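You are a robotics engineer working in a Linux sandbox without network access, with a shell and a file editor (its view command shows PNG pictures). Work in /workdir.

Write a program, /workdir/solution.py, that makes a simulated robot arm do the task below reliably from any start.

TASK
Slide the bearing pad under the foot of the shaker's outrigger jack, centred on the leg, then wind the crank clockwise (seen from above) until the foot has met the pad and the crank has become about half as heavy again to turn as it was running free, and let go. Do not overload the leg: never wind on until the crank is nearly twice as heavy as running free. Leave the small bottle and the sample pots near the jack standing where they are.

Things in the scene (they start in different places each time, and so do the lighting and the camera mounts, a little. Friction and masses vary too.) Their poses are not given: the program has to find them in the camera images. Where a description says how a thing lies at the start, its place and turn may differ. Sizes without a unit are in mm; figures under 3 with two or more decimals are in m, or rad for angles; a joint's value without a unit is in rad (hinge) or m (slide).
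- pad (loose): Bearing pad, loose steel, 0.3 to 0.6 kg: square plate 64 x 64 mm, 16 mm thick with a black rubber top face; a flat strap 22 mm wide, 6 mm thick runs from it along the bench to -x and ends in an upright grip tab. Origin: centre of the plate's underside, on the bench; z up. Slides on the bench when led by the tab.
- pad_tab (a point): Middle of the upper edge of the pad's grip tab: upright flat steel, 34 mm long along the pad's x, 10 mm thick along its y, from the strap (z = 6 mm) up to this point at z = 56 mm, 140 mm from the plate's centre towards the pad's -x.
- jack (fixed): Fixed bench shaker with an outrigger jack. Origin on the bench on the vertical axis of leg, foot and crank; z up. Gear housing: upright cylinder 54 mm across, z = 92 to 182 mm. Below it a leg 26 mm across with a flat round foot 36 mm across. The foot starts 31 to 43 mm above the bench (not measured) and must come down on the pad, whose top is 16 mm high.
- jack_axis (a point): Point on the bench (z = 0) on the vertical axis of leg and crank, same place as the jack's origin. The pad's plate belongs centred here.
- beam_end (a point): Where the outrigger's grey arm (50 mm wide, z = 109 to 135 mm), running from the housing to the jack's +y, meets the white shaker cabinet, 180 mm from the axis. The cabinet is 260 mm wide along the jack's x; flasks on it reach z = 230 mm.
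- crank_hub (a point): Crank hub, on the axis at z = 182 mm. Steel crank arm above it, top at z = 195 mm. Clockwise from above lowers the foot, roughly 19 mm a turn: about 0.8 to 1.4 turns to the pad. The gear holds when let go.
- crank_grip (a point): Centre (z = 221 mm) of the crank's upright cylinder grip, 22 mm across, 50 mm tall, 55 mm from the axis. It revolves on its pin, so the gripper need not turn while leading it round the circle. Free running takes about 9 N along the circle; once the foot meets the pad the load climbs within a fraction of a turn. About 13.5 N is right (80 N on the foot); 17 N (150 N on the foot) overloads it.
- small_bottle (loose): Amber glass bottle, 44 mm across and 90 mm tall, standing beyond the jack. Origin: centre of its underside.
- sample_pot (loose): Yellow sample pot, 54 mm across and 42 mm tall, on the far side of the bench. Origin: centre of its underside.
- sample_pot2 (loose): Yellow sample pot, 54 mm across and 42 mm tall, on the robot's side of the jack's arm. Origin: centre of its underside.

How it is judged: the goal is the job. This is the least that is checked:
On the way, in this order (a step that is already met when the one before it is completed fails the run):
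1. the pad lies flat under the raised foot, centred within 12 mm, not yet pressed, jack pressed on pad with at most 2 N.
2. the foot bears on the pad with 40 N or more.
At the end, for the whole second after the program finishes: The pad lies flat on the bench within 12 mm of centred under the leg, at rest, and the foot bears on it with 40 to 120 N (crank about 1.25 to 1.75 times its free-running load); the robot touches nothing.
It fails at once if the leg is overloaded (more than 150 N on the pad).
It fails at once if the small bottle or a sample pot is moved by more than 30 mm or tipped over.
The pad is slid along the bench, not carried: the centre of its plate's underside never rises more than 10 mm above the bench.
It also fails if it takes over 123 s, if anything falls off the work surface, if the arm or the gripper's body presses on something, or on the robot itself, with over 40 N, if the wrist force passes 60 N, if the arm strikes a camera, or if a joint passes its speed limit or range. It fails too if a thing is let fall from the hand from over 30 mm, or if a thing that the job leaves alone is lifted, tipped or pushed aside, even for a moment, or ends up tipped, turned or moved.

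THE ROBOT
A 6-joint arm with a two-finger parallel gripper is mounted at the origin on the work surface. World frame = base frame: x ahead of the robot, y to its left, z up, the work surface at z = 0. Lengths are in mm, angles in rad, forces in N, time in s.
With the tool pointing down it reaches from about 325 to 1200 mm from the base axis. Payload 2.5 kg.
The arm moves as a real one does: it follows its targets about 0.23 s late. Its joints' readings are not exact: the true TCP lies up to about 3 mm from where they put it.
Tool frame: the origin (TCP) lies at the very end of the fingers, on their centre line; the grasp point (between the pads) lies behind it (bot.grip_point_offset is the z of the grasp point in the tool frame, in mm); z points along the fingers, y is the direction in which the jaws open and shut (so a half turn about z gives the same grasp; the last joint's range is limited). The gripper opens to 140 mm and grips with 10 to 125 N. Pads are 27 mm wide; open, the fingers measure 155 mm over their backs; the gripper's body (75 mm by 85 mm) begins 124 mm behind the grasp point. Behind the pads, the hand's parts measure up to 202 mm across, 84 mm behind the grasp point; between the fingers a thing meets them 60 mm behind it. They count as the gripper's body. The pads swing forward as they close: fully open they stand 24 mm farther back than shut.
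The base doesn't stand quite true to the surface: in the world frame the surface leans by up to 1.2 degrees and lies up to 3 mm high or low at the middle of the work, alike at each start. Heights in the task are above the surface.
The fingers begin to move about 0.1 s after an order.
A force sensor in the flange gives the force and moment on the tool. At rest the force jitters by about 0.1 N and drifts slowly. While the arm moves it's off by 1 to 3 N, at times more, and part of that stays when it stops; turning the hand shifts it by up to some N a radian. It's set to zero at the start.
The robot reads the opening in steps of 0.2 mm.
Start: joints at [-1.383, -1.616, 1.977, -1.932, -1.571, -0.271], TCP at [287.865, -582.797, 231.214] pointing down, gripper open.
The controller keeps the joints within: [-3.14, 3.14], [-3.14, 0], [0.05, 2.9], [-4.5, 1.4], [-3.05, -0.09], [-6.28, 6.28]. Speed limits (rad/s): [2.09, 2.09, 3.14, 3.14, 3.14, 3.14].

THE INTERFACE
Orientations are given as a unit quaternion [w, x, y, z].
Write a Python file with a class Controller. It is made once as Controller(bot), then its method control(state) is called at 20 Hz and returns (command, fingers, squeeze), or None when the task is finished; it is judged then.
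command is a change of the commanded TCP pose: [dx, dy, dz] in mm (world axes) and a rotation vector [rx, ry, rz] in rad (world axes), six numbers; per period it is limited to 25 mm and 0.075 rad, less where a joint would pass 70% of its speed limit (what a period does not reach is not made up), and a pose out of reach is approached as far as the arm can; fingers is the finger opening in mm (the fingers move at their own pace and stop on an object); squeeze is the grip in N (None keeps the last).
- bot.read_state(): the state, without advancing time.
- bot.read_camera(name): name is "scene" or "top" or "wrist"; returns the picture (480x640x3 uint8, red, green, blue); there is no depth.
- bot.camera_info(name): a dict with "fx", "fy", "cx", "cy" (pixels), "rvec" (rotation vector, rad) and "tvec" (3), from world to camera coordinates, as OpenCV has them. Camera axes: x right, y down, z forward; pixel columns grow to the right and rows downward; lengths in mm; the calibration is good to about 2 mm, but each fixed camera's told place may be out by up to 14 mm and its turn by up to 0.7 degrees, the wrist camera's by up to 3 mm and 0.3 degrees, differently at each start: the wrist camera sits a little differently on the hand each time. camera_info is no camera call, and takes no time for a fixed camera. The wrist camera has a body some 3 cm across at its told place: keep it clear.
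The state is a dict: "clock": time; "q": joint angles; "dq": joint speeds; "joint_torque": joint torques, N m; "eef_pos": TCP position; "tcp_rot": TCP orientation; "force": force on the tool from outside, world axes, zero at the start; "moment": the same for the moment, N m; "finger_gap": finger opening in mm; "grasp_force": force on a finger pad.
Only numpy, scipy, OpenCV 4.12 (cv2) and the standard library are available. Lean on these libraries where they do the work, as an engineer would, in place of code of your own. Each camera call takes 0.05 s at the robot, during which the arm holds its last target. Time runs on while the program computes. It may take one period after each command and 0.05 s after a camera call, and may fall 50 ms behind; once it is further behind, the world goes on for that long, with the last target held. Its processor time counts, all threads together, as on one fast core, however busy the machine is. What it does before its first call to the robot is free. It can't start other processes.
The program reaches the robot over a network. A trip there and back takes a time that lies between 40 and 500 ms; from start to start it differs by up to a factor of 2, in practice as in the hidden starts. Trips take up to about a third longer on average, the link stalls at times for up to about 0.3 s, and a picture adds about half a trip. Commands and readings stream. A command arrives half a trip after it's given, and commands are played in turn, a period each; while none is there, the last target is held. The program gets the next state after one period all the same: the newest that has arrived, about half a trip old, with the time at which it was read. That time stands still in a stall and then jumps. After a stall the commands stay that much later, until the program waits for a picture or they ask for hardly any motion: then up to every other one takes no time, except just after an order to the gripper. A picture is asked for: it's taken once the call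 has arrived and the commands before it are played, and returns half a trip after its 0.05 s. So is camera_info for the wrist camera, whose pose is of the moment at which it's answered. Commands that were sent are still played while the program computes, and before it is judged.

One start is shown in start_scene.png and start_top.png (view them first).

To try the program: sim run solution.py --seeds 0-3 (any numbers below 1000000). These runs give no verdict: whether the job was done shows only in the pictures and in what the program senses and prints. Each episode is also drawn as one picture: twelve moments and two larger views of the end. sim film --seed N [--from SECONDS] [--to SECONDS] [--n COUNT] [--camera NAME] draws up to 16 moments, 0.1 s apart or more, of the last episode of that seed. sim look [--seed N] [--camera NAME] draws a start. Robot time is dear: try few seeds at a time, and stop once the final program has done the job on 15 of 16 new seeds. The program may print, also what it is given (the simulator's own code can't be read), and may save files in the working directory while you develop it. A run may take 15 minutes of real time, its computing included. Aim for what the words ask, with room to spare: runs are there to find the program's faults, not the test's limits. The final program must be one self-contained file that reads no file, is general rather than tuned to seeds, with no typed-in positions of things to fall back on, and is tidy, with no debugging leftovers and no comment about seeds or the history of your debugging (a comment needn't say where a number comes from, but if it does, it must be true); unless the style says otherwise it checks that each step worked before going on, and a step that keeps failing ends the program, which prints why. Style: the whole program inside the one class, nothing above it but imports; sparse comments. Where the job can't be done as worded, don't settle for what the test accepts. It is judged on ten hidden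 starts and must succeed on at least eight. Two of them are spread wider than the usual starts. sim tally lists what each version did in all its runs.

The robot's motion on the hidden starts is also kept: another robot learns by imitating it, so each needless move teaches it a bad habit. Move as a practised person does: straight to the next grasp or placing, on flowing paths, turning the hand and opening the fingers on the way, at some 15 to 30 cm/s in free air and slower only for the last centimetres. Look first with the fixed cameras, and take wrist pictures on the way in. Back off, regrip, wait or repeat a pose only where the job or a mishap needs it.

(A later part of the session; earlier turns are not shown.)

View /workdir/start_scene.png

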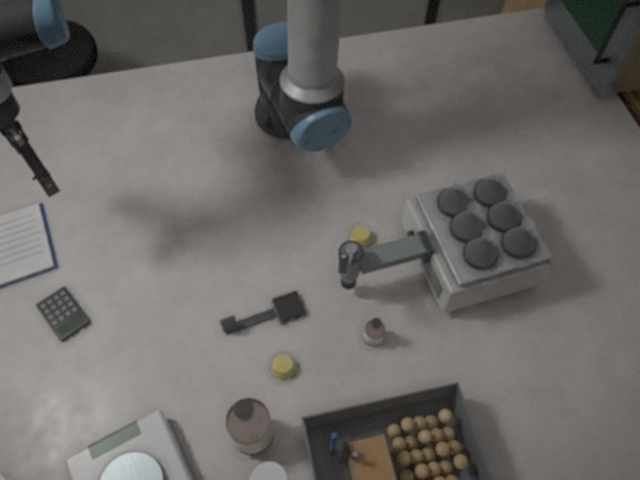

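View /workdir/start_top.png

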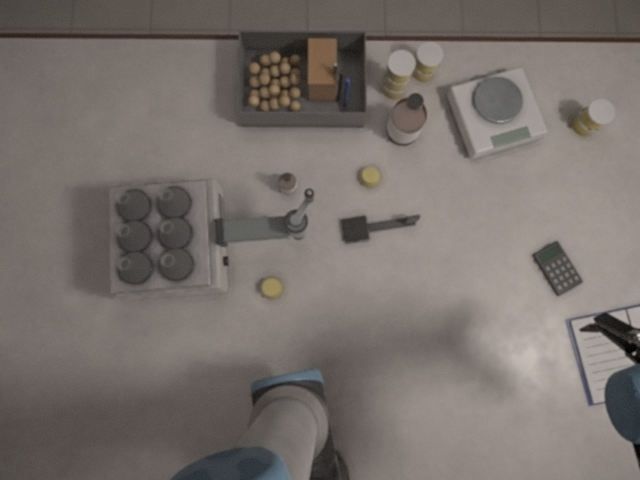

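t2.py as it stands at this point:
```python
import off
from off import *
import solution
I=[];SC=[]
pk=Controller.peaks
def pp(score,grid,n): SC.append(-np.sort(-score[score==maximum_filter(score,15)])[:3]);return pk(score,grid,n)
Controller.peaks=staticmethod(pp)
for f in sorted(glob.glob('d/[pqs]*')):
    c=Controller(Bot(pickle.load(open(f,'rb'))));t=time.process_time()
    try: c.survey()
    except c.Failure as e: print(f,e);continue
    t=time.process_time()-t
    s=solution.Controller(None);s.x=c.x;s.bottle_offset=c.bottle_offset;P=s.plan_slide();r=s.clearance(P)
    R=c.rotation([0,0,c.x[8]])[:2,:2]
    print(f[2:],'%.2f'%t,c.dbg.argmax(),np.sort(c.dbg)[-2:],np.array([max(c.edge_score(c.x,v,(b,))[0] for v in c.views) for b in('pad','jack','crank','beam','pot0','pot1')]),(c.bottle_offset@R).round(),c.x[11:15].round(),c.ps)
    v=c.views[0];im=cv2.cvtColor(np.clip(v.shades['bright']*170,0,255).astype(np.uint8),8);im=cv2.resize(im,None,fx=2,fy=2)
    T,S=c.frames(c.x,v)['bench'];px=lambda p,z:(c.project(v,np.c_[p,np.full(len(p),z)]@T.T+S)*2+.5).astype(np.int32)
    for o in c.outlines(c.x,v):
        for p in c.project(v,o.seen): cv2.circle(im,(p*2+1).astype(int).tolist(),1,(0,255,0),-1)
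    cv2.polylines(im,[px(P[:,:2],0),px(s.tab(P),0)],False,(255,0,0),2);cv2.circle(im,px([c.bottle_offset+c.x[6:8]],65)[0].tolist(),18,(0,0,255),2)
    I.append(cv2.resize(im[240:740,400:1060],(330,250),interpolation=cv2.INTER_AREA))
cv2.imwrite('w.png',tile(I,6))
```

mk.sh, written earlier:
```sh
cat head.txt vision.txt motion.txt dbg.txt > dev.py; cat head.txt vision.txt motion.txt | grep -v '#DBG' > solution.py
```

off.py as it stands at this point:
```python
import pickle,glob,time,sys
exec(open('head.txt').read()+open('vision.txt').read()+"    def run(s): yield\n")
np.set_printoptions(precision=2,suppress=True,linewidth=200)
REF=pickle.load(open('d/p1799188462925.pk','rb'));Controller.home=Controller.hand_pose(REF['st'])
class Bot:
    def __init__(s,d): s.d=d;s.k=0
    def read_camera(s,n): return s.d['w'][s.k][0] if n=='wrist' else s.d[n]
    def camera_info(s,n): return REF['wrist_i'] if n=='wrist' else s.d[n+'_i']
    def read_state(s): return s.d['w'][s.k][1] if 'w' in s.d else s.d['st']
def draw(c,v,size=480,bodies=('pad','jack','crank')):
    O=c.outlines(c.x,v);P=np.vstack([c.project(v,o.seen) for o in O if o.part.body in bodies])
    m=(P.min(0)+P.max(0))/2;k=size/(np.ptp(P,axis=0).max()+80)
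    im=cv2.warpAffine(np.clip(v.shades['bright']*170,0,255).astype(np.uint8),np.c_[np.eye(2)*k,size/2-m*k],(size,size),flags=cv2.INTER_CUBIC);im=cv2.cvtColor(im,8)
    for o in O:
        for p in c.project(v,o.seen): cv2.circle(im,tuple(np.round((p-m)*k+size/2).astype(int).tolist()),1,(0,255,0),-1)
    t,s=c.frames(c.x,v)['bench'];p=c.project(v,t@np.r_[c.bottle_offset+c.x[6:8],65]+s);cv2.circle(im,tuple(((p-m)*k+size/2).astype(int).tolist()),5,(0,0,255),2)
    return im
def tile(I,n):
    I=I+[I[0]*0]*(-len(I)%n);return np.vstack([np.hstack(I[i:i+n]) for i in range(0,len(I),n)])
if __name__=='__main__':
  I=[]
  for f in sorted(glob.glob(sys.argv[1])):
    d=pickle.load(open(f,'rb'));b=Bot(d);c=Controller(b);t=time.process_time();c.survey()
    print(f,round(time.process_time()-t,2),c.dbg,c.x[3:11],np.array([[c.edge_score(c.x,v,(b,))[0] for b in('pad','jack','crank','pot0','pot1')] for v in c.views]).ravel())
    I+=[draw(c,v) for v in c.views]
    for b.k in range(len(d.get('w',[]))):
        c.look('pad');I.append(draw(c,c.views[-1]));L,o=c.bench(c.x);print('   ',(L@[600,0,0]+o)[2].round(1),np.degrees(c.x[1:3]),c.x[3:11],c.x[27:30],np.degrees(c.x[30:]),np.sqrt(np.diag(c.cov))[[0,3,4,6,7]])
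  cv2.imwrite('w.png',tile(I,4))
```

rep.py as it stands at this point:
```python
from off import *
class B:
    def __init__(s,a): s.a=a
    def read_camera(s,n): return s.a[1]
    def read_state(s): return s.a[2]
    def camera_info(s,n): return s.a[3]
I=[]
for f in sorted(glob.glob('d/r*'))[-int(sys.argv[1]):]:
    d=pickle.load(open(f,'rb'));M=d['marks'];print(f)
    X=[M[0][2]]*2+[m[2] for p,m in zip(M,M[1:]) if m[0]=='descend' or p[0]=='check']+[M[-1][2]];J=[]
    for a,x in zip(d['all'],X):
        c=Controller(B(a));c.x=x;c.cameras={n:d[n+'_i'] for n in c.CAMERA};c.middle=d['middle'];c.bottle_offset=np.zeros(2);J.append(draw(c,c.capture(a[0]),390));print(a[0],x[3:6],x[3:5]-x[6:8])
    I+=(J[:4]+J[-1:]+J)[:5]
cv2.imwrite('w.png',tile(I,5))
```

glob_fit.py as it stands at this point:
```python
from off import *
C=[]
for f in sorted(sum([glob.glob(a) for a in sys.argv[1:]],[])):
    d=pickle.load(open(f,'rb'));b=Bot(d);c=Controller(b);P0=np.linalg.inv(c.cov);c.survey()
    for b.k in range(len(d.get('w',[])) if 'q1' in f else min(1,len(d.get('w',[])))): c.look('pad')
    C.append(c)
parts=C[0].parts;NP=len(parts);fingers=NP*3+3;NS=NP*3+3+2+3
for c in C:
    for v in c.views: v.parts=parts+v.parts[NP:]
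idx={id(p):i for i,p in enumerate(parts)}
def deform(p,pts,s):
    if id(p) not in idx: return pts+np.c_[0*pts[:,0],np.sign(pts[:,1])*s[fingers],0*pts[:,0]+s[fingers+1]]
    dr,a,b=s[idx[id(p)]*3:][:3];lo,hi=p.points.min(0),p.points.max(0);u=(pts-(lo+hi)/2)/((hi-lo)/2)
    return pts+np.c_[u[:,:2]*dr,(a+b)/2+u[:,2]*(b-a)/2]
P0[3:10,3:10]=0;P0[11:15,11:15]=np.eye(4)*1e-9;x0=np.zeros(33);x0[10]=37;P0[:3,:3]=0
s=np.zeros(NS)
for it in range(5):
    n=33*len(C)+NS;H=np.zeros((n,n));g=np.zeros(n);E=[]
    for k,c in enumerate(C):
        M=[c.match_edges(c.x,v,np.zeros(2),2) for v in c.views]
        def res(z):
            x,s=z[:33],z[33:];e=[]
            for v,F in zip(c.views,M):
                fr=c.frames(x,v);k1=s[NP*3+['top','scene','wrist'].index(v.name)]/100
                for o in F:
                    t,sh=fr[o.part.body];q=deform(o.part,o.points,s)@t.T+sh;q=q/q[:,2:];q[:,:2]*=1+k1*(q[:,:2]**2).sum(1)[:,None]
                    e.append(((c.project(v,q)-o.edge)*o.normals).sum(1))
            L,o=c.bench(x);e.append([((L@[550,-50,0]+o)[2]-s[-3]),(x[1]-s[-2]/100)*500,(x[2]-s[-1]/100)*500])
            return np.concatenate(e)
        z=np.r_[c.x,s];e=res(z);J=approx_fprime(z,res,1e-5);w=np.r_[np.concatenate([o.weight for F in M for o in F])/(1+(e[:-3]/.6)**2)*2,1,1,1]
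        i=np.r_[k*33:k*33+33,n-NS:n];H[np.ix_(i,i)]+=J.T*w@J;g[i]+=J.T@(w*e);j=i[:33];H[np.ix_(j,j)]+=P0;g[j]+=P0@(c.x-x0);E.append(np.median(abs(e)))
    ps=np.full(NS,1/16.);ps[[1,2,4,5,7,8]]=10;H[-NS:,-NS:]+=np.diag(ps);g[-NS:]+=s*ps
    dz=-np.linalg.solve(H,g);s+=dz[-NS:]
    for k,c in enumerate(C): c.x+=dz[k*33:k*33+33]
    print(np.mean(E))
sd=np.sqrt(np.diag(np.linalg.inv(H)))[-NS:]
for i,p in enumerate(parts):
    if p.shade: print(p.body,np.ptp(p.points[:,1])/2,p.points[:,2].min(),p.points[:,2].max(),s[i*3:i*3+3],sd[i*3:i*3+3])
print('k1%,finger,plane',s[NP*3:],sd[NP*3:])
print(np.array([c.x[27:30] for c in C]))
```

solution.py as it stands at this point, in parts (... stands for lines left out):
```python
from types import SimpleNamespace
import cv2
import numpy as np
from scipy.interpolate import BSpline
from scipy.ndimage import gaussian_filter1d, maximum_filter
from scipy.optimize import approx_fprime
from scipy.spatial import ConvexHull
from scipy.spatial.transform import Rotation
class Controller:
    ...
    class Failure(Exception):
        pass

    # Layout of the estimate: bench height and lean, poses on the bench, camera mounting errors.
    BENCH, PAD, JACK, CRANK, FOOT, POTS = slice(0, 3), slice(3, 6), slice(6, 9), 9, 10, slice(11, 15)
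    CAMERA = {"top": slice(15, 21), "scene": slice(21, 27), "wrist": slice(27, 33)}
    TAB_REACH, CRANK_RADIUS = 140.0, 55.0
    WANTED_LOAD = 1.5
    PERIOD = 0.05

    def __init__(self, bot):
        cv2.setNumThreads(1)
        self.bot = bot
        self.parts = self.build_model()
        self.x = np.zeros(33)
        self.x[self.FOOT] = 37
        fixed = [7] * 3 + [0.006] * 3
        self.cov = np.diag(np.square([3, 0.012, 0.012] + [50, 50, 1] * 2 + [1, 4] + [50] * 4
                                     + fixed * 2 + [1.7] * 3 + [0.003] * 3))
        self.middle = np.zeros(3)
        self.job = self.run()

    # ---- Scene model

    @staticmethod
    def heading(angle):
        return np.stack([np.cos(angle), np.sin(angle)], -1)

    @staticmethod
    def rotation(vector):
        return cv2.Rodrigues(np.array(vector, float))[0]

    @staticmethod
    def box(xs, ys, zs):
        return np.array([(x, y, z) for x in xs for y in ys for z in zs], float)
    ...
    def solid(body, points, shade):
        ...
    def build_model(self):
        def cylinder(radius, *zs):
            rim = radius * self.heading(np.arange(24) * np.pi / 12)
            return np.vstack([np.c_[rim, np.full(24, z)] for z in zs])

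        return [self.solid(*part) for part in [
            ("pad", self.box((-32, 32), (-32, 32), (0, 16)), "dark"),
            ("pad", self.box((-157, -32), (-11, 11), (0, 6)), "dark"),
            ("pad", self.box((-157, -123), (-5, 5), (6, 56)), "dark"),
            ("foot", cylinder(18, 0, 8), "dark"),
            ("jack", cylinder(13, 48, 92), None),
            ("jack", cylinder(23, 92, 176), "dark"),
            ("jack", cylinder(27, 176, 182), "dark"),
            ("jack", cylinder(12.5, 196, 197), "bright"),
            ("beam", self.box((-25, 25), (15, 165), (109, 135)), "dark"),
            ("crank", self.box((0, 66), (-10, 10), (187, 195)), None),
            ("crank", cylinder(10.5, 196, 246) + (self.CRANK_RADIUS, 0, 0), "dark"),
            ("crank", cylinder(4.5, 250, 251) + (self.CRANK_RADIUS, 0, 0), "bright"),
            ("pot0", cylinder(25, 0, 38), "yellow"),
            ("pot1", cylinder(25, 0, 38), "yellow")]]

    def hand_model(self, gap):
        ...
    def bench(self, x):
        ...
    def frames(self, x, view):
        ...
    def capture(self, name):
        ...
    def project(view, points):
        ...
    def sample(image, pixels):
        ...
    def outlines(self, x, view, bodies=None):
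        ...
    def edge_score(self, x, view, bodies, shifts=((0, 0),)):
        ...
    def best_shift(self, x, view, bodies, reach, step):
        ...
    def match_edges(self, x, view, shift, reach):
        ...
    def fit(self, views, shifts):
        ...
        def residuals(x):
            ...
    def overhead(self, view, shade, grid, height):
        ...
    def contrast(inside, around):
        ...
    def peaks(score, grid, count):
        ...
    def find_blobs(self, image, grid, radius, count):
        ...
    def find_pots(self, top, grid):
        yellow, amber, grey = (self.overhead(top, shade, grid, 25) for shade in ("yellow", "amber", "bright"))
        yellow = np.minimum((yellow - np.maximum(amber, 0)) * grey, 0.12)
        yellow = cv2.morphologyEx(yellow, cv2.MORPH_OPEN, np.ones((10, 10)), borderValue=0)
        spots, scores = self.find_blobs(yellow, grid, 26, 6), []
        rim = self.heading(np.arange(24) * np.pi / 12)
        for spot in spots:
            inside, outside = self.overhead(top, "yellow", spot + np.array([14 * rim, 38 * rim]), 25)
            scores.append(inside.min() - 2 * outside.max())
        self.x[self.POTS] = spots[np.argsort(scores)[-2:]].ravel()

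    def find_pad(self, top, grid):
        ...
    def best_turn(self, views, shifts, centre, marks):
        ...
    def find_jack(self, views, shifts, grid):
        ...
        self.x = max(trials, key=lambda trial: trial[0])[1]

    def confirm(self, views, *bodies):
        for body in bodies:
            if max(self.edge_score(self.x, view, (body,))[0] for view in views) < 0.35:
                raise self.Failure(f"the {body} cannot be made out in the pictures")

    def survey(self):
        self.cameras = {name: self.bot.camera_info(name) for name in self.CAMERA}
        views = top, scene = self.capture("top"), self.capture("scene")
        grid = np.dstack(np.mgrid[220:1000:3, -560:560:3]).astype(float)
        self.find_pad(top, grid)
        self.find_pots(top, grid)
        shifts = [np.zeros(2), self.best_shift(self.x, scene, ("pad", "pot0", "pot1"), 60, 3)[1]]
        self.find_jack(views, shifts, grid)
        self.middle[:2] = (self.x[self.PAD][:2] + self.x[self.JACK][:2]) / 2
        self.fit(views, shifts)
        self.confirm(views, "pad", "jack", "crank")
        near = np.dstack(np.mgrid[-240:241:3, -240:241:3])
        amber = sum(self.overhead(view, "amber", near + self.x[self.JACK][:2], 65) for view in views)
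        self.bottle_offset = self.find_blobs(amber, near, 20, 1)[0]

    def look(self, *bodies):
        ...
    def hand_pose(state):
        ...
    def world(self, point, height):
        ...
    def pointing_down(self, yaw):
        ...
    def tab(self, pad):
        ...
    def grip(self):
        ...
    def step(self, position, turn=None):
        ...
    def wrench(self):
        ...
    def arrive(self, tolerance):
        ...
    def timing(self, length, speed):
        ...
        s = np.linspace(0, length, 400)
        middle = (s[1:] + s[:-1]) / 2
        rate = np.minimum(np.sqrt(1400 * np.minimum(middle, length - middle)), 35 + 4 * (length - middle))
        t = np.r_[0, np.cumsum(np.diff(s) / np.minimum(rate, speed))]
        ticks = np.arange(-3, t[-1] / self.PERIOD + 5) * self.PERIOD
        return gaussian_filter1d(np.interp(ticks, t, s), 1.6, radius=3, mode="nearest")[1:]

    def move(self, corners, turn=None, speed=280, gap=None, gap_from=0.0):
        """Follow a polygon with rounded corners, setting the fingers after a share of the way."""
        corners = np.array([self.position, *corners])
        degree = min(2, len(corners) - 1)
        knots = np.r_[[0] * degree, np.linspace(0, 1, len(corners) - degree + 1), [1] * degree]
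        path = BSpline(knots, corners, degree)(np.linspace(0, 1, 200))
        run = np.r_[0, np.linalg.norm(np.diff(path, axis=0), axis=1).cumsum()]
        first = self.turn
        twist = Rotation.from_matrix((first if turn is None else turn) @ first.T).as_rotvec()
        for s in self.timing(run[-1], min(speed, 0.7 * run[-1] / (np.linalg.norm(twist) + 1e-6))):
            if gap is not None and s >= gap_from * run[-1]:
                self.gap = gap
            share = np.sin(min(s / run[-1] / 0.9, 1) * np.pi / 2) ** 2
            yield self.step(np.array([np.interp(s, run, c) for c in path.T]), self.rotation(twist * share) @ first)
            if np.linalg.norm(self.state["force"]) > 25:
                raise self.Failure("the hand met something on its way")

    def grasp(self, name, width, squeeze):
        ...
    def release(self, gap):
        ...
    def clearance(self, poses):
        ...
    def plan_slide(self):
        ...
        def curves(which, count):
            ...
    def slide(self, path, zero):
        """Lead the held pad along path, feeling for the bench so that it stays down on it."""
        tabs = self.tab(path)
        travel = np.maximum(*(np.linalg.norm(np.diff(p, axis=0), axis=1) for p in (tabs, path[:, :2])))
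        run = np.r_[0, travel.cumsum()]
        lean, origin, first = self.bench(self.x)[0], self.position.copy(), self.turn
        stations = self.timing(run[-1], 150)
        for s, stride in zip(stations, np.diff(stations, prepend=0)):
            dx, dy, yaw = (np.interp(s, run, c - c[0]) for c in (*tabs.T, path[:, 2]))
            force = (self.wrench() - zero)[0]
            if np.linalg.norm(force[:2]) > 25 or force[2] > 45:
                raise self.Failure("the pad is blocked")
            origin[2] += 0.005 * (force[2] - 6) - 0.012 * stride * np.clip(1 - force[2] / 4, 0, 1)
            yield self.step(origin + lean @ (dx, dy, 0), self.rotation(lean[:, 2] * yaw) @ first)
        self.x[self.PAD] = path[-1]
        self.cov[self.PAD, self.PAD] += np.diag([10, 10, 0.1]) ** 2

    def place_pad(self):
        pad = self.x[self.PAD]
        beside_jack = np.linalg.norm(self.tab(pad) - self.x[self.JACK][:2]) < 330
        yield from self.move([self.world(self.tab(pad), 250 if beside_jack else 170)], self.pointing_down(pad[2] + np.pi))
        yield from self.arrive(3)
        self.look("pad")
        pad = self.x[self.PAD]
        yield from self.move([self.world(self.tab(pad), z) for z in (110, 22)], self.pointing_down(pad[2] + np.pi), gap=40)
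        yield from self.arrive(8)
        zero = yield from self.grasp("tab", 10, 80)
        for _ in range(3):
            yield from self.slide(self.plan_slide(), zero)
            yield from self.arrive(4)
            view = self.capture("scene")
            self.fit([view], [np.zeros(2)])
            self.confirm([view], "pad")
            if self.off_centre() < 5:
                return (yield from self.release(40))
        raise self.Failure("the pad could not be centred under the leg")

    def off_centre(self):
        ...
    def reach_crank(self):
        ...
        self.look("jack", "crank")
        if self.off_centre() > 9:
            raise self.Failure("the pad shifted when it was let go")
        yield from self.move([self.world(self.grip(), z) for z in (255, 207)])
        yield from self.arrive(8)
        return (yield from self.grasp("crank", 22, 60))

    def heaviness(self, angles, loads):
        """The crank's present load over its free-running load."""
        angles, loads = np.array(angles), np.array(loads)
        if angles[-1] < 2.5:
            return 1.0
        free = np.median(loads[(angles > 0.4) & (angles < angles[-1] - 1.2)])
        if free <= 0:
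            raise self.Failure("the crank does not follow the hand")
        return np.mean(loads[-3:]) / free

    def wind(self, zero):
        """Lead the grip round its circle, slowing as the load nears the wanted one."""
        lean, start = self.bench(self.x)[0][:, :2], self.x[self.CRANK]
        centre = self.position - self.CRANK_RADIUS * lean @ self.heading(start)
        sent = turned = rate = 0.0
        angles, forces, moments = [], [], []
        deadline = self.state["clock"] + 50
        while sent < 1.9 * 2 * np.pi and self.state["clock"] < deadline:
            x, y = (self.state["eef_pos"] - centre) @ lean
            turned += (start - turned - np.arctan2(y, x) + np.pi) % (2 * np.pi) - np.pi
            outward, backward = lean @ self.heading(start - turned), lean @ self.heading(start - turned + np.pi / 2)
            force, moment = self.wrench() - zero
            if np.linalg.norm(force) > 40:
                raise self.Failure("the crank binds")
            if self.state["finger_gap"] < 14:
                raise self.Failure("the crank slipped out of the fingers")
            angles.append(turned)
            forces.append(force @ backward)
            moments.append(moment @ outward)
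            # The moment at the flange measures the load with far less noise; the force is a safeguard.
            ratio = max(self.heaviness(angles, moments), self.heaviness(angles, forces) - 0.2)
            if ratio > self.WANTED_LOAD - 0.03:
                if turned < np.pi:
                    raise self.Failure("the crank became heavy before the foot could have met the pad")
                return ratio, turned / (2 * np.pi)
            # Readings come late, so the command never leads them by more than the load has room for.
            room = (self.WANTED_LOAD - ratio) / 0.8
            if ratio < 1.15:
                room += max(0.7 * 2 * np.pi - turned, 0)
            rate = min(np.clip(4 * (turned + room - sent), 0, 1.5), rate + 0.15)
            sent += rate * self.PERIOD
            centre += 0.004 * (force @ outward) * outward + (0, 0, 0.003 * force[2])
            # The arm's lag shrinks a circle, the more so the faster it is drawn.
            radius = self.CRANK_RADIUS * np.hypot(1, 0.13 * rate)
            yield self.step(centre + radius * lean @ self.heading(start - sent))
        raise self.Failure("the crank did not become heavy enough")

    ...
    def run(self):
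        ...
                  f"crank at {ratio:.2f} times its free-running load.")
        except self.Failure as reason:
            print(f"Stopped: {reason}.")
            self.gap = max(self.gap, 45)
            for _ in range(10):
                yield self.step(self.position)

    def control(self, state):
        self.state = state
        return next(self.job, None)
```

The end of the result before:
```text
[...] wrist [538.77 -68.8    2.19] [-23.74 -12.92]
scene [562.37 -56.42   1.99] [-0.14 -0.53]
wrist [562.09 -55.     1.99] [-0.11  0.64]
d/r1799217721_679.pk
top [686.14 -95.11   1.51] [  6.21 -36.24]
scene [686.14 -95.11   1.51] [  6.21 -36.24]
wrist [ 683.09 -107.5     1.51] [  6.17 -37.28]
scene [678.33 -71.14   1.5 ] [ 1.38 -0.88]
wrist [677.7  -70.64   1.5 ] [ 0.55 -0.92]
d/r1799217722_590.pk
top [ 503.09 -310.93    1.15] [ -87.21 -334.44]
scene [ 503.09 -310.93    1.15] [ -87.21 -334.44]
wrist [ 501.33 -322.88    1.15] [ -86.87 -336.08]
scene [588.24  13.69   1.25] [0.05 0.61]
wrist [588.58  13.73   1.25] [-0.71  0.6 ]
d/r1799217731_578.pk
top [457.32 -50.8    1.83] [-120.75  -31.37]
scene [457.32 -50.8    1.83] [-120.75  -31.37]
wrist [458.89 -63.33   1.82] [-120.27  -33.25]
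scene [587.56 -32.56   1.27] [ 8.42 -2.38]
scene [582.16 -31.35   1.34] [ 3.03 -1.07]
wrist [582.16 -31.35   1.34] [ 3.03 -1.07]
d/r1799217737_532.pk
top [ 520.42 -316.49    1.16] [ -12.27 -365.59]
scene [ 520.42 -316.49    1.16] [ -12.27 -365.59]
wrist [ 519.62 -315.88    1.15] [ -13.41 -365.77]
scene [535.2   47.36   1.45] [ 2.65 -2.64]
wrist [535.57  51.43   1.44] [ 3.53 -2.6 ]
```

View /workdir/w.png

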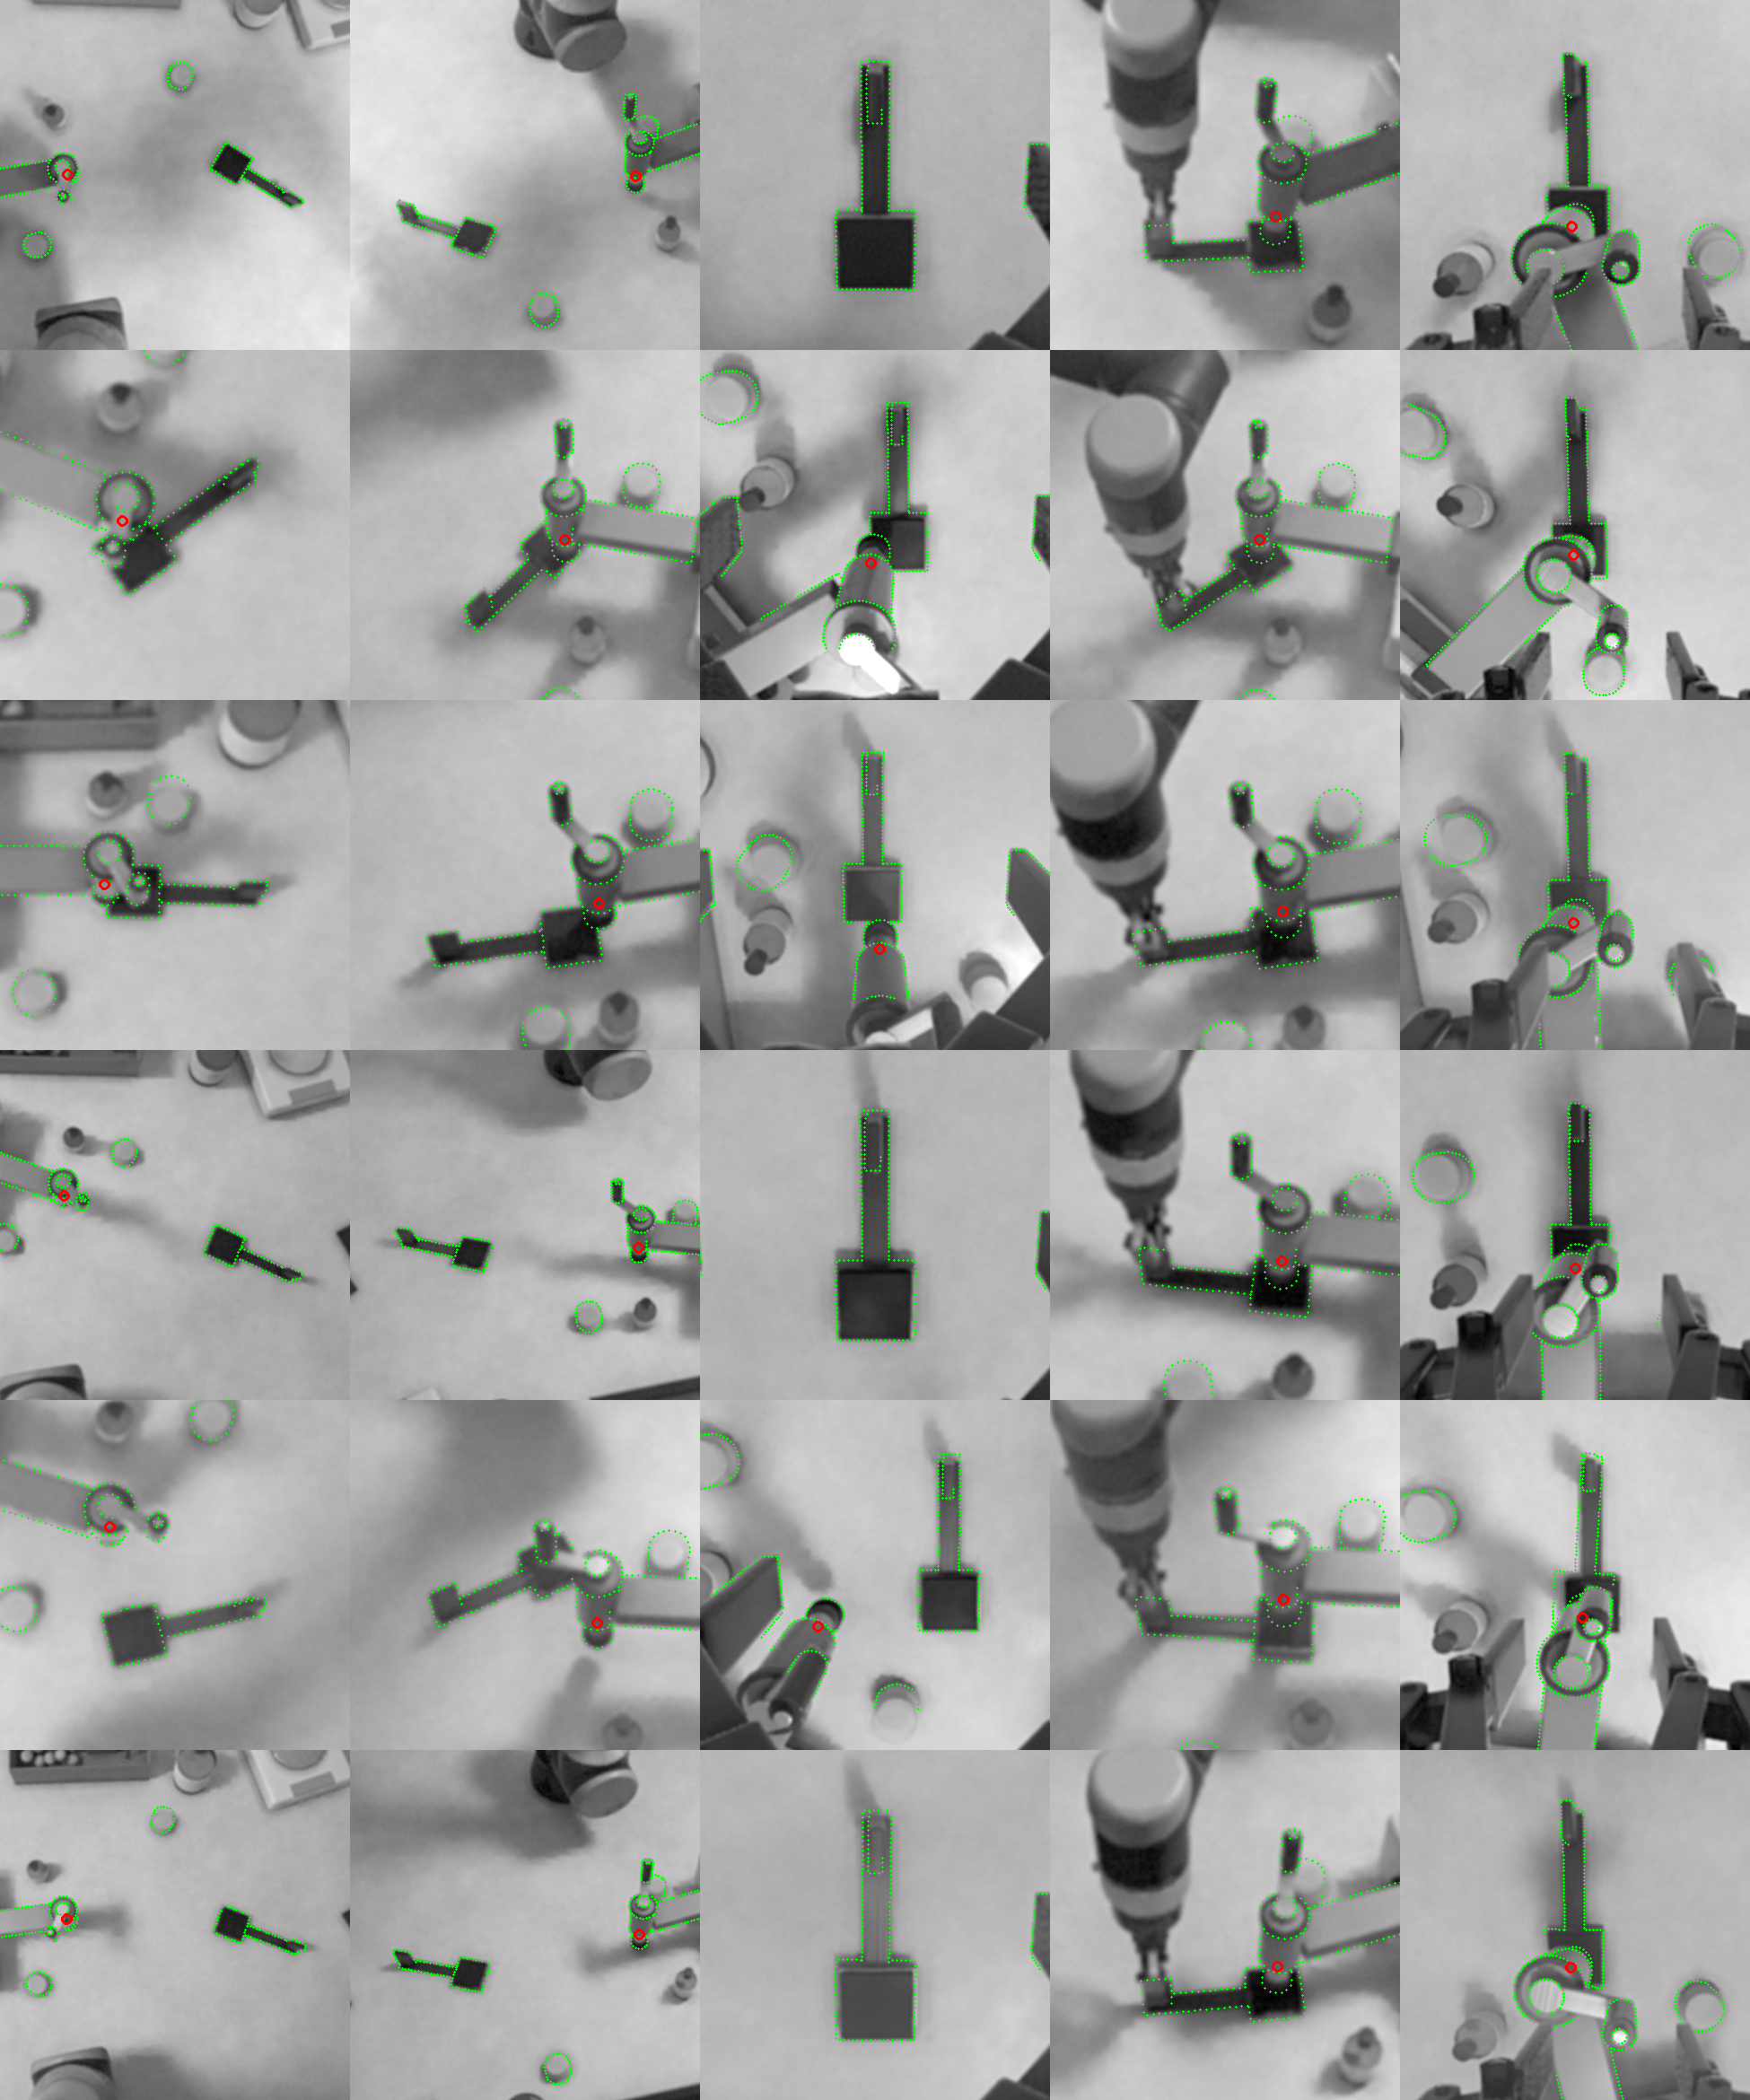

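```bash
cd /workdir; python3 - <<'E'
s=open('head.txt').read()
a=s.index("        self.x = np.zeros(33)");b=s.index("        self.job =")
init=s[a:b];s=s[:a]+s[b:];open('head.txt','w').write(s)
s=open('vision.txt').read()
s=s.replace('''("pad", self.box((-32, 32), (-32, 32), (0, 16)), "dark"),''','''("pad", self.box((-32, 32), (-32, 32), (0, 14)), "dark"),
            ("pad", self.box((-31, 31), (-31, 31), (15, 16)), "dark"),''')
s=s.replace("    def survey(self):\n","    def forget(self):\n"+init+"\n    def survey(self):\n        self.forget()\n")
s=s.replace("[14 * rim, 38 * rim]","[11 * rim, 43 * rim]")
a=s.index("    def look(");b=s.index("    @staticmethod\n    def hand_pose")
s=s[:a]+'''    def look(self, reach, *bodies):
        view = self.capture("wrist")
        before = self.x.copy(), self.cov.copy()
        self.cov[self.JACK, self.JACK] += np.diag([2, 2, 0.01]) ** 2
        self.cov[self.CRANK, self.CRANK] += 0.05 ** 2
        self.fit([view], [self.best_shift(self.x, view, bodies + ("pot0", "pot1"), reach, reach // 12)[1]])
        self.views.append(view) #DBG
        print('   scores',np.round([self.edge_score(self.x,view,(b,))[0] for b in bodies],2)) #DBG
        try:
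            self.confirm([view], *bodies)
        except self.Failure:
            self.x, self.cov = before
            raise

'''+s[b:]
s=s.replace("< 0.35:","< 0.3:")
open('vision.txt','w').write(s)

s=open('motion.txt').read()
a=s.index("    def place_pad(");b=s.index("    def heaviness")
s=s[:a]+'''    def take_tab(self):
        pad = self.x[self.PAD]
        height = 260 if np.linalg.norm(self.tab(pad) - self.x[self.JACK][:2]) < 330 else 170
        yield from self.move([self.world(self.tab(pad), height)], self.pointing_down(pad[2] + np.pi))
        yield from self.arrive(3)
        self.look(36, "pad")
        pad = self.x[self.PAD]
        self.mark('descend') #DBG
        way_down = [self.world(self.tab(pad), z) for z in (110, 22)]
        yield from self.move(way_down, self.pointing_down(pad[2] + np.pi), gap=40)
        yield from self.arrive(8)
        self.mark('grasp') #DBG
        return (yield from self.grasp("tab", 10, 80))

    def set_pad(self):
        """Slide the pad under the leg, and check its place on the way to the crank."""
        zero = yield from self.take_tab()
        self.mark('slide') #DBG
        yield from self.slide(self.plan_slide(), zero)
        yield from self.arrive(6)
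        yield from self.release(40)
        tab = self.tab(self.x[self.PAD])
        way_up = [self.world(tab, 220), self.world(tab, 295), self.world(self.grip(), self.HOVER)]
        yield from self.move(way_up, gap=65, gap_from=0.7)
        yield from self.arrive(3)
        self.look(12, "pad", "jack", "crank")
        if self.off_centre() > 7:
            raise self.Failure(f"the pad lies {self.off_centre():.0f} mm off the leg's axis")

    def off_centre(self):
        return np.linalg.norm((self.x[self.PAD] - self.x[self.JACK])[:2])

    # ---- The crank

    def take_crank(self):
        if self.repeating:
            self.look(12, "jack", "crank")
        self.mark('descend') #DBG
        yield from self.move([self.world(self.grip(), z) for z in (255, 207)], gap=65)
        yield from self.arrive(8)
        self.mark('grasp') #DBG
        return (yield from self.grasp("crank", 22, 60))

'''+s[b:]
s=s.replace('''        self.x[self.PAD] = path[-1]
        self.cov[self.PAD, self.PAD] += np.diag([10, 10, 0.1]) ** 2
''','''            self.x[self.PAD] = [np.interp(s, run, c) for c in path.T]
''').replace('''        stations = self.timing(run[-1], 150)
''','''        stations = self.timing(run[-1], 150)
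        self.cov[self.PAD, self.PAD] += np.diag([10, 10, 0.1]) ** 2
''')
s=s.replace('''                room += max(0.7 * 2 * np.pi - turned, 0)
            rate = min(np.clip(4 * (turned + room - sent), 0, 1.5), rate + 0.15)
''','''                room += max(0.7 * 2 * np.pi - turned, 0)
            pace = np.interp(sent, (3.8, 5.0), (1.6, 0.75))
            rate = min(max(4 * (turned + room - sent), 0), pace, rate + 0.15)
''')
s=s.replace("    def move(self, corners, turn=None, speed=280, gap","    def move(self, corners, turn=None, gap").replace("min(speed, 0.7 * run","min(280, 0.7 * run")
a=s.index("    def run(");b=s.index("    def control")
s=s[:a]+'''    def persist(self, action):
        """Run a step, letting go and backing off for another try if it fails."""
        for attempt in range(3):
            self.repeating = attempt > 0
            try:
                return (yield from action() or ())
            except self.Failure as reason:
                if attempt == 2:
                    raise
                print(f"Trying again: {reason}.")
            if self.gap < 140 and self.position[2] < self.HOVER - 25:
                yield from self.release(max(self.gap, 40))
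                yield from self.move([(*self.position[:2], self.HOVER)], force_limit=50)
                yield from self.arrive(3)

    def run(self):
        self.home = self.turn, self.position = self.hand_pose(self.state)
        self.gap, self.squeeze = 140, 40
        try:
            yield from self.persist(self.survey)
            self.mark('go') #DBG
            yield from self.persist(self.set_pad)
            zero = yield from self.persist(self.take_crank)
            ratio, turns = yield from self.wind(zero)
            self.mark('release') #DBG
            yield from self.release(50)
            yield from self.move([self.position + (0, 0, 60)])
            print(f"Done: pad {self.off_centre():.1f} mm off centre, {turns:.2f} turns, "
                  f"crank at {ratio:.2f} times its free-running load.")
        except self.Failure as reason:
            print(f"Stopped: {reason}.")
            self.gap = max(self.gap, 45)
            for _ in range(10):
                yield self.step(self.position)
        self.dump() #DBG

'''+s[b:]
s=s.replace("gap_from=0.0):","gap_from=0.0, force_limit=25):").replace('self.state["force"]) > 25','self.state["force"]) > force_limit')
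open('motion.txt','w').write(s)
s=open('head.txt').read().replace("    WANTED_LOAD","    HOVER = 275.0\n    WANTED_LOAD");open('head.txt','w').write(s)
s=open('rep.py').read().replace("c=Controller(B(a));","c=Controller(B(a));c.forget();");open('rep.py','w').write(s)
E
sh mk.sh; python3 t2.py | awk -F'[' '{print $2,$3,$NF}'; sim run dev.py --seeds 10,11,106,1
```

```text
1.17 2.36]  0.95 0.71 0.74 0.21 0.52 0.44]  -0.22  2.1   2.22]
1.16 2.6 ]  0.91 0.65 0.8  0.3  0.45 0.52]  -0.26  1.91  2.02]
1.54 2.7 ]  0.95 0.74 0.79 0.09 0.47 0.59]  -1.78  1.69  2.15]
0.96 2.66]  0.96 0.89 0.77 0.16 0.48 0.56]  0.   1.39 1.7 ]
0.93 3.  ]  0.95 0.8  0.74 0.35 0.44 0.56]  -0.66  1.7   1.87]
1.31 2.92]  0.94 0.8  0.82 0.22 0.44 0.49]  -0.15  2.02  2.1 ]
0.91 3.19]  0.96 0.78 0.89 0.37 0.43 0.44]  0.14 1.47 1.9 ]
1.06 3.38]  0.93 0.77 0.79 0.42 0.45 0.45]  -0.15  1.52  1.59]
1.09 2.98]  0.96 0.86 0.79 0.39 0.26 0.41]  -0.7   1.22  1.72]
1.02 2.77]  0.92 0.76 0.87 0.32 0.47 0.47]  0.23 1.71 1.83]
1.12 2.33]  0.89 0.74 0.88 0.15 0.44 0.47]  -0.25  1.62  1.91]
0.92 3.09]  0.95 0.8  0.91 0.51 0.37 0.43]  0.08 1.07 1.57]
1.3 2.7]  0.97 0.87 0.9  0.12 0.39 0.45]  0.03 1.1  1.37]
1.08 2.92]  0.97 0.71 0.92 0.26 0.54 0.54]  -0.07  1.96  1.97]
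1.03 3.  ]  0.92 0.78 0.85 0.29 0.46 0.48]  0.35 1.59 1.72]
1.14 3.2 ]  0.96 0.74 0.9  0.25 0.52 0.56]  -0.14  1.87  1.88]
1.   3.25]  0.96 0.69 0.88 0.4  0.52 0.45]  -0.07  1.57  1.75]
1.04 3.39]  0.97 0.76 0.92 0.52 0.52 0.57]  0.28 2.1  2.21]
1.01 2.82]  0.97 0.76 0.94 0.34 0.49 0.57]  -0.81  1.81  1.86]
1.2  2.52]   0.96  0.82  0.88 -0.07  0.5   0.49]  0.2  1.38 1.71]
1.17 3.02]  0.97 0.71 0.88 0.24 0.58 0.57]  -0.13  2.18  2.33]
1.36 3.03]  0.94 0.74 0.91 0.44 0.49 0.54]  0.06 1.85 1.97]
1.21 3.3 ]  0.96 0.78 0.85 0.34 0.49 0.45]  -0.7   1.5   1.56]
1.01 3.08]  0.98 0.76 0.85 0.32 0.56 0.48]  -0.05  2.1   2.16]
0.92 2.84]   0.95  0.9   0.87 -0.04  0.58  0.48]  -0.5   1.77  1.83]
0.99 3.2 ]  0.95 0.7  0.79 0.21 0.47 0.5 ]  -0.17  1.47  1.76]
1.28 3.11]  0.95 0.91 0.76 0.58 0.37 0.56]  0.12 1.2  1.33]
0.94 2.97]  0.93 0.92 0.82 0.12 0.48 0.57]  0.1  1.37 1.43]
0.96 2.37]  0.94 0.85 0.82 0.03 0.53 0.5 ]  -0.07  1.61  1.69]
1.11 2.32]  0.95 0.66 0.83 0.12 0.45 0.36]  -1.02  1.78  1.86]
1.93 2.92]  0.91 0.6  0.83 0.6  0.4  0.58]  -0.48  1.78  2.09]
1.16 3.03]  0.97 0.77 0.87 0.32 0.48 0.58]  0.24 1.47 2.15]
1.34 3.33]  0.94 0.78 0.89 0.37 0.49 0.5 ]  -0.07  1.82  2.  ]
1.21 3.08]  0.96 0.84 0.89 0.56 0.42 0.52]  -0.57  1.42  1.75]
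1.09 2.85]  0.93 0.78 0.82 0.34 0.42 0.47]  -0.16  1.47  1.51]
1.04 2.98]  0.96 0.91 0.93 0.18 0.46 0.56]  -0.94  1.55  1.74]
1.19 2.5 ]  0.9  0.76 0.92 0.21 0.44 0.49]  -0.09  1.57  1.82]
0.95 3.46]  0.98 0.76 0.93 0.55 0.56 0.56]  0.26 2.05 2.33]
1.01 3.05]  0.95 0.76 0.77 0.56 0.52 0.54]  -1.48  1.63  1.91]
1.1  3.26]  0.95 0.83 0.91 0.6  0.53 0.44]  0.22 1.58 1.85]
1.   2.96]  0.96 0.86 0.85 0.2  0.36 0.48]  -0.23  1.14  1.65]
1.06 3.28]  0.97 0.82 0.91 0.54 0.51 0.52]  0.09 1.64 1.87]
seed 10: ran (31.62 s, 0.76 s of it while the program computed)
  peaks (forces smoothed over 0.04 s; joint_speed as a share of its limit): {'wrist_N': 8.58, 'joint_speed': 0.24}
  printed:
      0.0 go pad-jack [-120.87  -30.84] jack [578.7  -19.46   6.01   4.23  36.25] z 0.3 [-0.01 -0.12] cam [0. 0. 0.]
       scores [0.81]
      4.3 descend pad-jack [-121.2   -32.57] jack [579.34 -29.11   6.     4.23  36.32] z -2.0 [-0.17 -0.1 ] cam [-1.86  1.49  1.3 ]
      6.8 grasp
      7.4 slide
    plan [ 0.   0.  -0.5] 30.437941764644847
       scores [0.85 0.72 0.2 ]
    Trying again: the crank cannot be made out in the pictures.
       scores [0.85]
     13.9 descend pad-jack [ 0.3  -2.44] jack [578.63 -29.25   6.     4.21  36.28] z -3.1 [-0.15 -0.02] cam [-1.83  1.53  1.32]
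     16.5 grasp
     17.1 slide
    plan [0. 0. 0.] 30.848223331513907
       scores [0.79 0.75 0.19]
    Trying again: the crank cannot be made out in the pictures.
       scores [0.86]
     22.5 descend pad-jack [ 1.29 -1.33] jack [578.76 -28.74   6.     4.21  36.2 ] z -3.7 [-0.11  0.05] cam [-1.87  1.54  1.32]
     25.0 grasp
     25.6 slide
    plan [0. 0. 0.] 31.046597160040676
       scores [0.76 0.74 0.19]
    Stopped: the crank cannot be made out in the pictures.
    d/r1799218026_578.pk
seed 11: ran (26.06 s, 0.45 s of it while the program computed)
  peaks (forces smoothed over 0.04 s; joint_speed as a share of its limit): {'wrist_N': 14.45, 'joint_speed': 0.23}
  printed:
      0.0 go pad-jack [ 105.18 -125.64] jack [407.96 -12.97   5.86   5.56  39.51] z -1.0 [-0.21  0.22] cam [0. 0. 0.]
       scores [0.87]
      3.5 descend pad-jack [ 105.95 -125.29] jack [418.66 -11.64   5.86   5.56  38.74] z -4.6 [-0.36  0.23] cam [0.81 2.12 1.36]
      5.7 grasp
      6.1 slide
    plan [  0.  -40.   -0.2] 34.93941667743425
       scores [0.91 0.4  0.66]
     10.8 descend pad-jack [-0.52 -1.11] jack [420.05 -10.55   5.86   5.55  39.14] z -6.3 [-0.42  0.07] cam [0.95 2.04 1.42]
     12.3 grasp
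     12.8 wind
     23.2 release
    Done: pad 1.2 mm off centre, 1.47 turns, crank at 1.47 times its free-running load.
    d/r1799218028_407.pk
seed 106: ran (23.11 s, 0.46 s of it while the program computed)
  peaks (forces smoothed over 0.04 s; joint_speed as a share of its limit): {'wrist_N': 13.99, 'joint_speed': 0.45}
  printed:
      0.0 go pad-jack [ -12.01 -364.43] jack [533.38  48.88   0.1    2.81  34.33] z 0.7 [-0.01  0.24] cam [0. 0. 0.]
       scores [0.7]
      3.2 descend pad-jack [ -13.94 -364.63] jack [533.62  48.75   0.1    2.8   34.19] z 1.3 [0.01 0.4 ] cam [ 0.28  0.03 -1.3 ]
      5.0 grasp
      5.5 slide
    plan [0.  0.  0.3] 63.38598461255003
       scores [0.8  0.49 0.76]
     11.6 descend pad-jack [ 3.69 -2.47] jack [531.71  52.93   0.1    2.8   34.05] z -0.9 [0.11 0.23] cam [ 0.38 -0.55 -1.15]
     13.2 grasp
     13.8 wind
     20.2 release
    Done: pad 4.4 mm off centre, 0.94 turns, crank at 1.47 times its free-running load.
    d/r1799218023_533.pk
seed 1: ran (25.99 s, 0.47 s of it while the program computed)
  peaks (forces smoothed over 0.04 s; joint_speed as a share of its limit): {'wrist_N': 13.81, 'joint_speed': 0.24}
  printed:
      0.0 go pad-jack [-108.4 -159.8] jack [616.69 123.73   0.21   5.54  38.79] z -1.1 [ 0.24 -0.23] cam [0. 0. 0.]
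       scores [0.77]
      4.1 descend pad-jack [-110.09 -160.76] jack [622.19 111.48   0.21   5.54  38.98] z -4.8 [ 0.06 -0.29] cam [-1.77  1.43 -0.27]
      6.3 grasp
      6.8 slide
    plan [-40.  -40.   -0.5] 32.65708638501022
       scores [0.85 0.48 0.73]
     11.6 descend pad-jack [ 1.54 -0.56] jack [621.51 110.94   0.21   5.55  39.37] z -5.7 [ 0.07 -0.24] cam [-1.7   1.4  -0.25]
     13.2 grasp
     13.8 wind
     23.1 release
    Done: pad 1.6 mm off centre, 1.36 turns, crank at 1.47 times its free-running load.
    d/r1799218025_616.pk
seed 1 drawn, picture: /workdir/pics/film_54_1.png
seed 10 drawn, picture: /workdir/pics/film_54_10.png
seed 11 drawn, picture: /workdir/pics/film_54_11.png
seed 106 drawn, picture: /workdir/pics/film_54_106.png
4 run
```

```bash
cd /workdir; cat > t3.py <<'E'
from off import *
I=[]
for f in sorted(glob.glob('d/r*'))[-4:]:
    d=pickle.load(open(f,'rb'));b=Bot(d);c=Controller(b);c.survey();c.look(36,'pad')
    b.k=1;T=c.hand_pose(d['w'][1][1])[0];c.x[3:6]=*c.x[6:8],np.arctan2(-T[1,0],-T[0,0]);c.cov[3:6,3:6]+=np.diag([10,10,.1])**2
    c.confirm=lambda *a:0;c.look(12,'pad','jack','crank');I.append(draw(c,c.views[-1],640,('jack','crank')))
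cv2.imwrite('w.png',tile(I,2))
E
python3 t3.py; sed -i "s/P0=np.linalg.inv(c.cov)/c.forget();P0=np.linalg.inv(c.cov)/; s/c.look('pad')/c.look(36,'pad')/; s/ps\[\[1,2,4,5,7,8\]\]/ps[[1,2,4,5,7,8,10,11]]/" glob_fit.py; python3 glob_fit.py 'd/[qs]*' 'd/r17992177*' 'd/r1799218025*'| grep -v -e scores -e '0.    0.    0.'
```

View /workdir/w.png

```text
   scores [0.7]
   scores [0.8  0.5  0.76]
   scores [0.77]
   scores [0.86 0.48 0.73]
   scores [0.82]
   scores [0.85 0.72 0.2 ]
   scores [0.87]
   scores [0.91 0.4  0.66]
0.4886887717326647
0.3725012531908656
0.31901250238810763
0.30152853342397895
0.3048074945634298
pad 32.0 0.0 14.0 [-0.28 -0.51  0.2 ] [0.05 0.23 0.29]
pad 31.0 15.0 16.0 [ 0.93 -1.23 -0.94] [0.05 0.25 0.21]
pad 11.0 0.0 6.0 [0.57 0.38 1.47] [0.04 0.2  0.21]
pad 5.0 6.0 56.0 [-0.19 -0.    0.34] [0.06 0.32 0.23]
foot 18.0 0.0 8.0 [-0.17  3.74  5.04] [0.11 0.8  1.21]
jack 23.0 92.0 176.0 [-0.35  3.3  -0.02] [0.09 0.56 4.  ]
jack 27.0 176.0 182.0 [-0.22  3.13  3.88] [0.07 0.44 0.38]
jack 12.5 196.0 197.0 [-0.51  3.21  3.17] [0.08 0.41 0.42]
beam 75.0 109.0 135.0 [-0.69  6.1   4.14] [0.08 0.41 0.46]
crank 10.5 196.0 246.0 [-0.5   2.58  5.26] [0.05 0.46 0.45]
crank 4.5 250.0 251.0 [-0.55  4.64  3.88] [0.12 0.57 0.62]
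pot0 25.0 0.0 38.0 [-2.15 -0.98 -5.92] [0.18 1.12 0.9 ]
pot1 25.0 0.0 38.0 [-2.11 -0.55 -6.45] [0.17 1.07 0.83]
k1%,finger,plane [ 1.43  0.11  1.23  0.37 -0.12 -7.27 -0.66 -0.31] [1.11 0.92 0.42 0.35 1.11 0.74 0.09 0.09]
[[ 1.18  2.61  2.78]
 [-1.8   1.93  2.73]
 [ 1.25  0.98  0.09]
 [-1.27  1.49  0.53]
 [-1.04  1.64  1.04]
 [ 1.01  2.42  0.67]
 [ 1.23  1.25  0.62]
 [ 0.14  2.76  2.46]
 [-1.84  2.17  3.07]
 [ 0.24  0.83  0.28]
 [-1.85  2.06  1.34]
```

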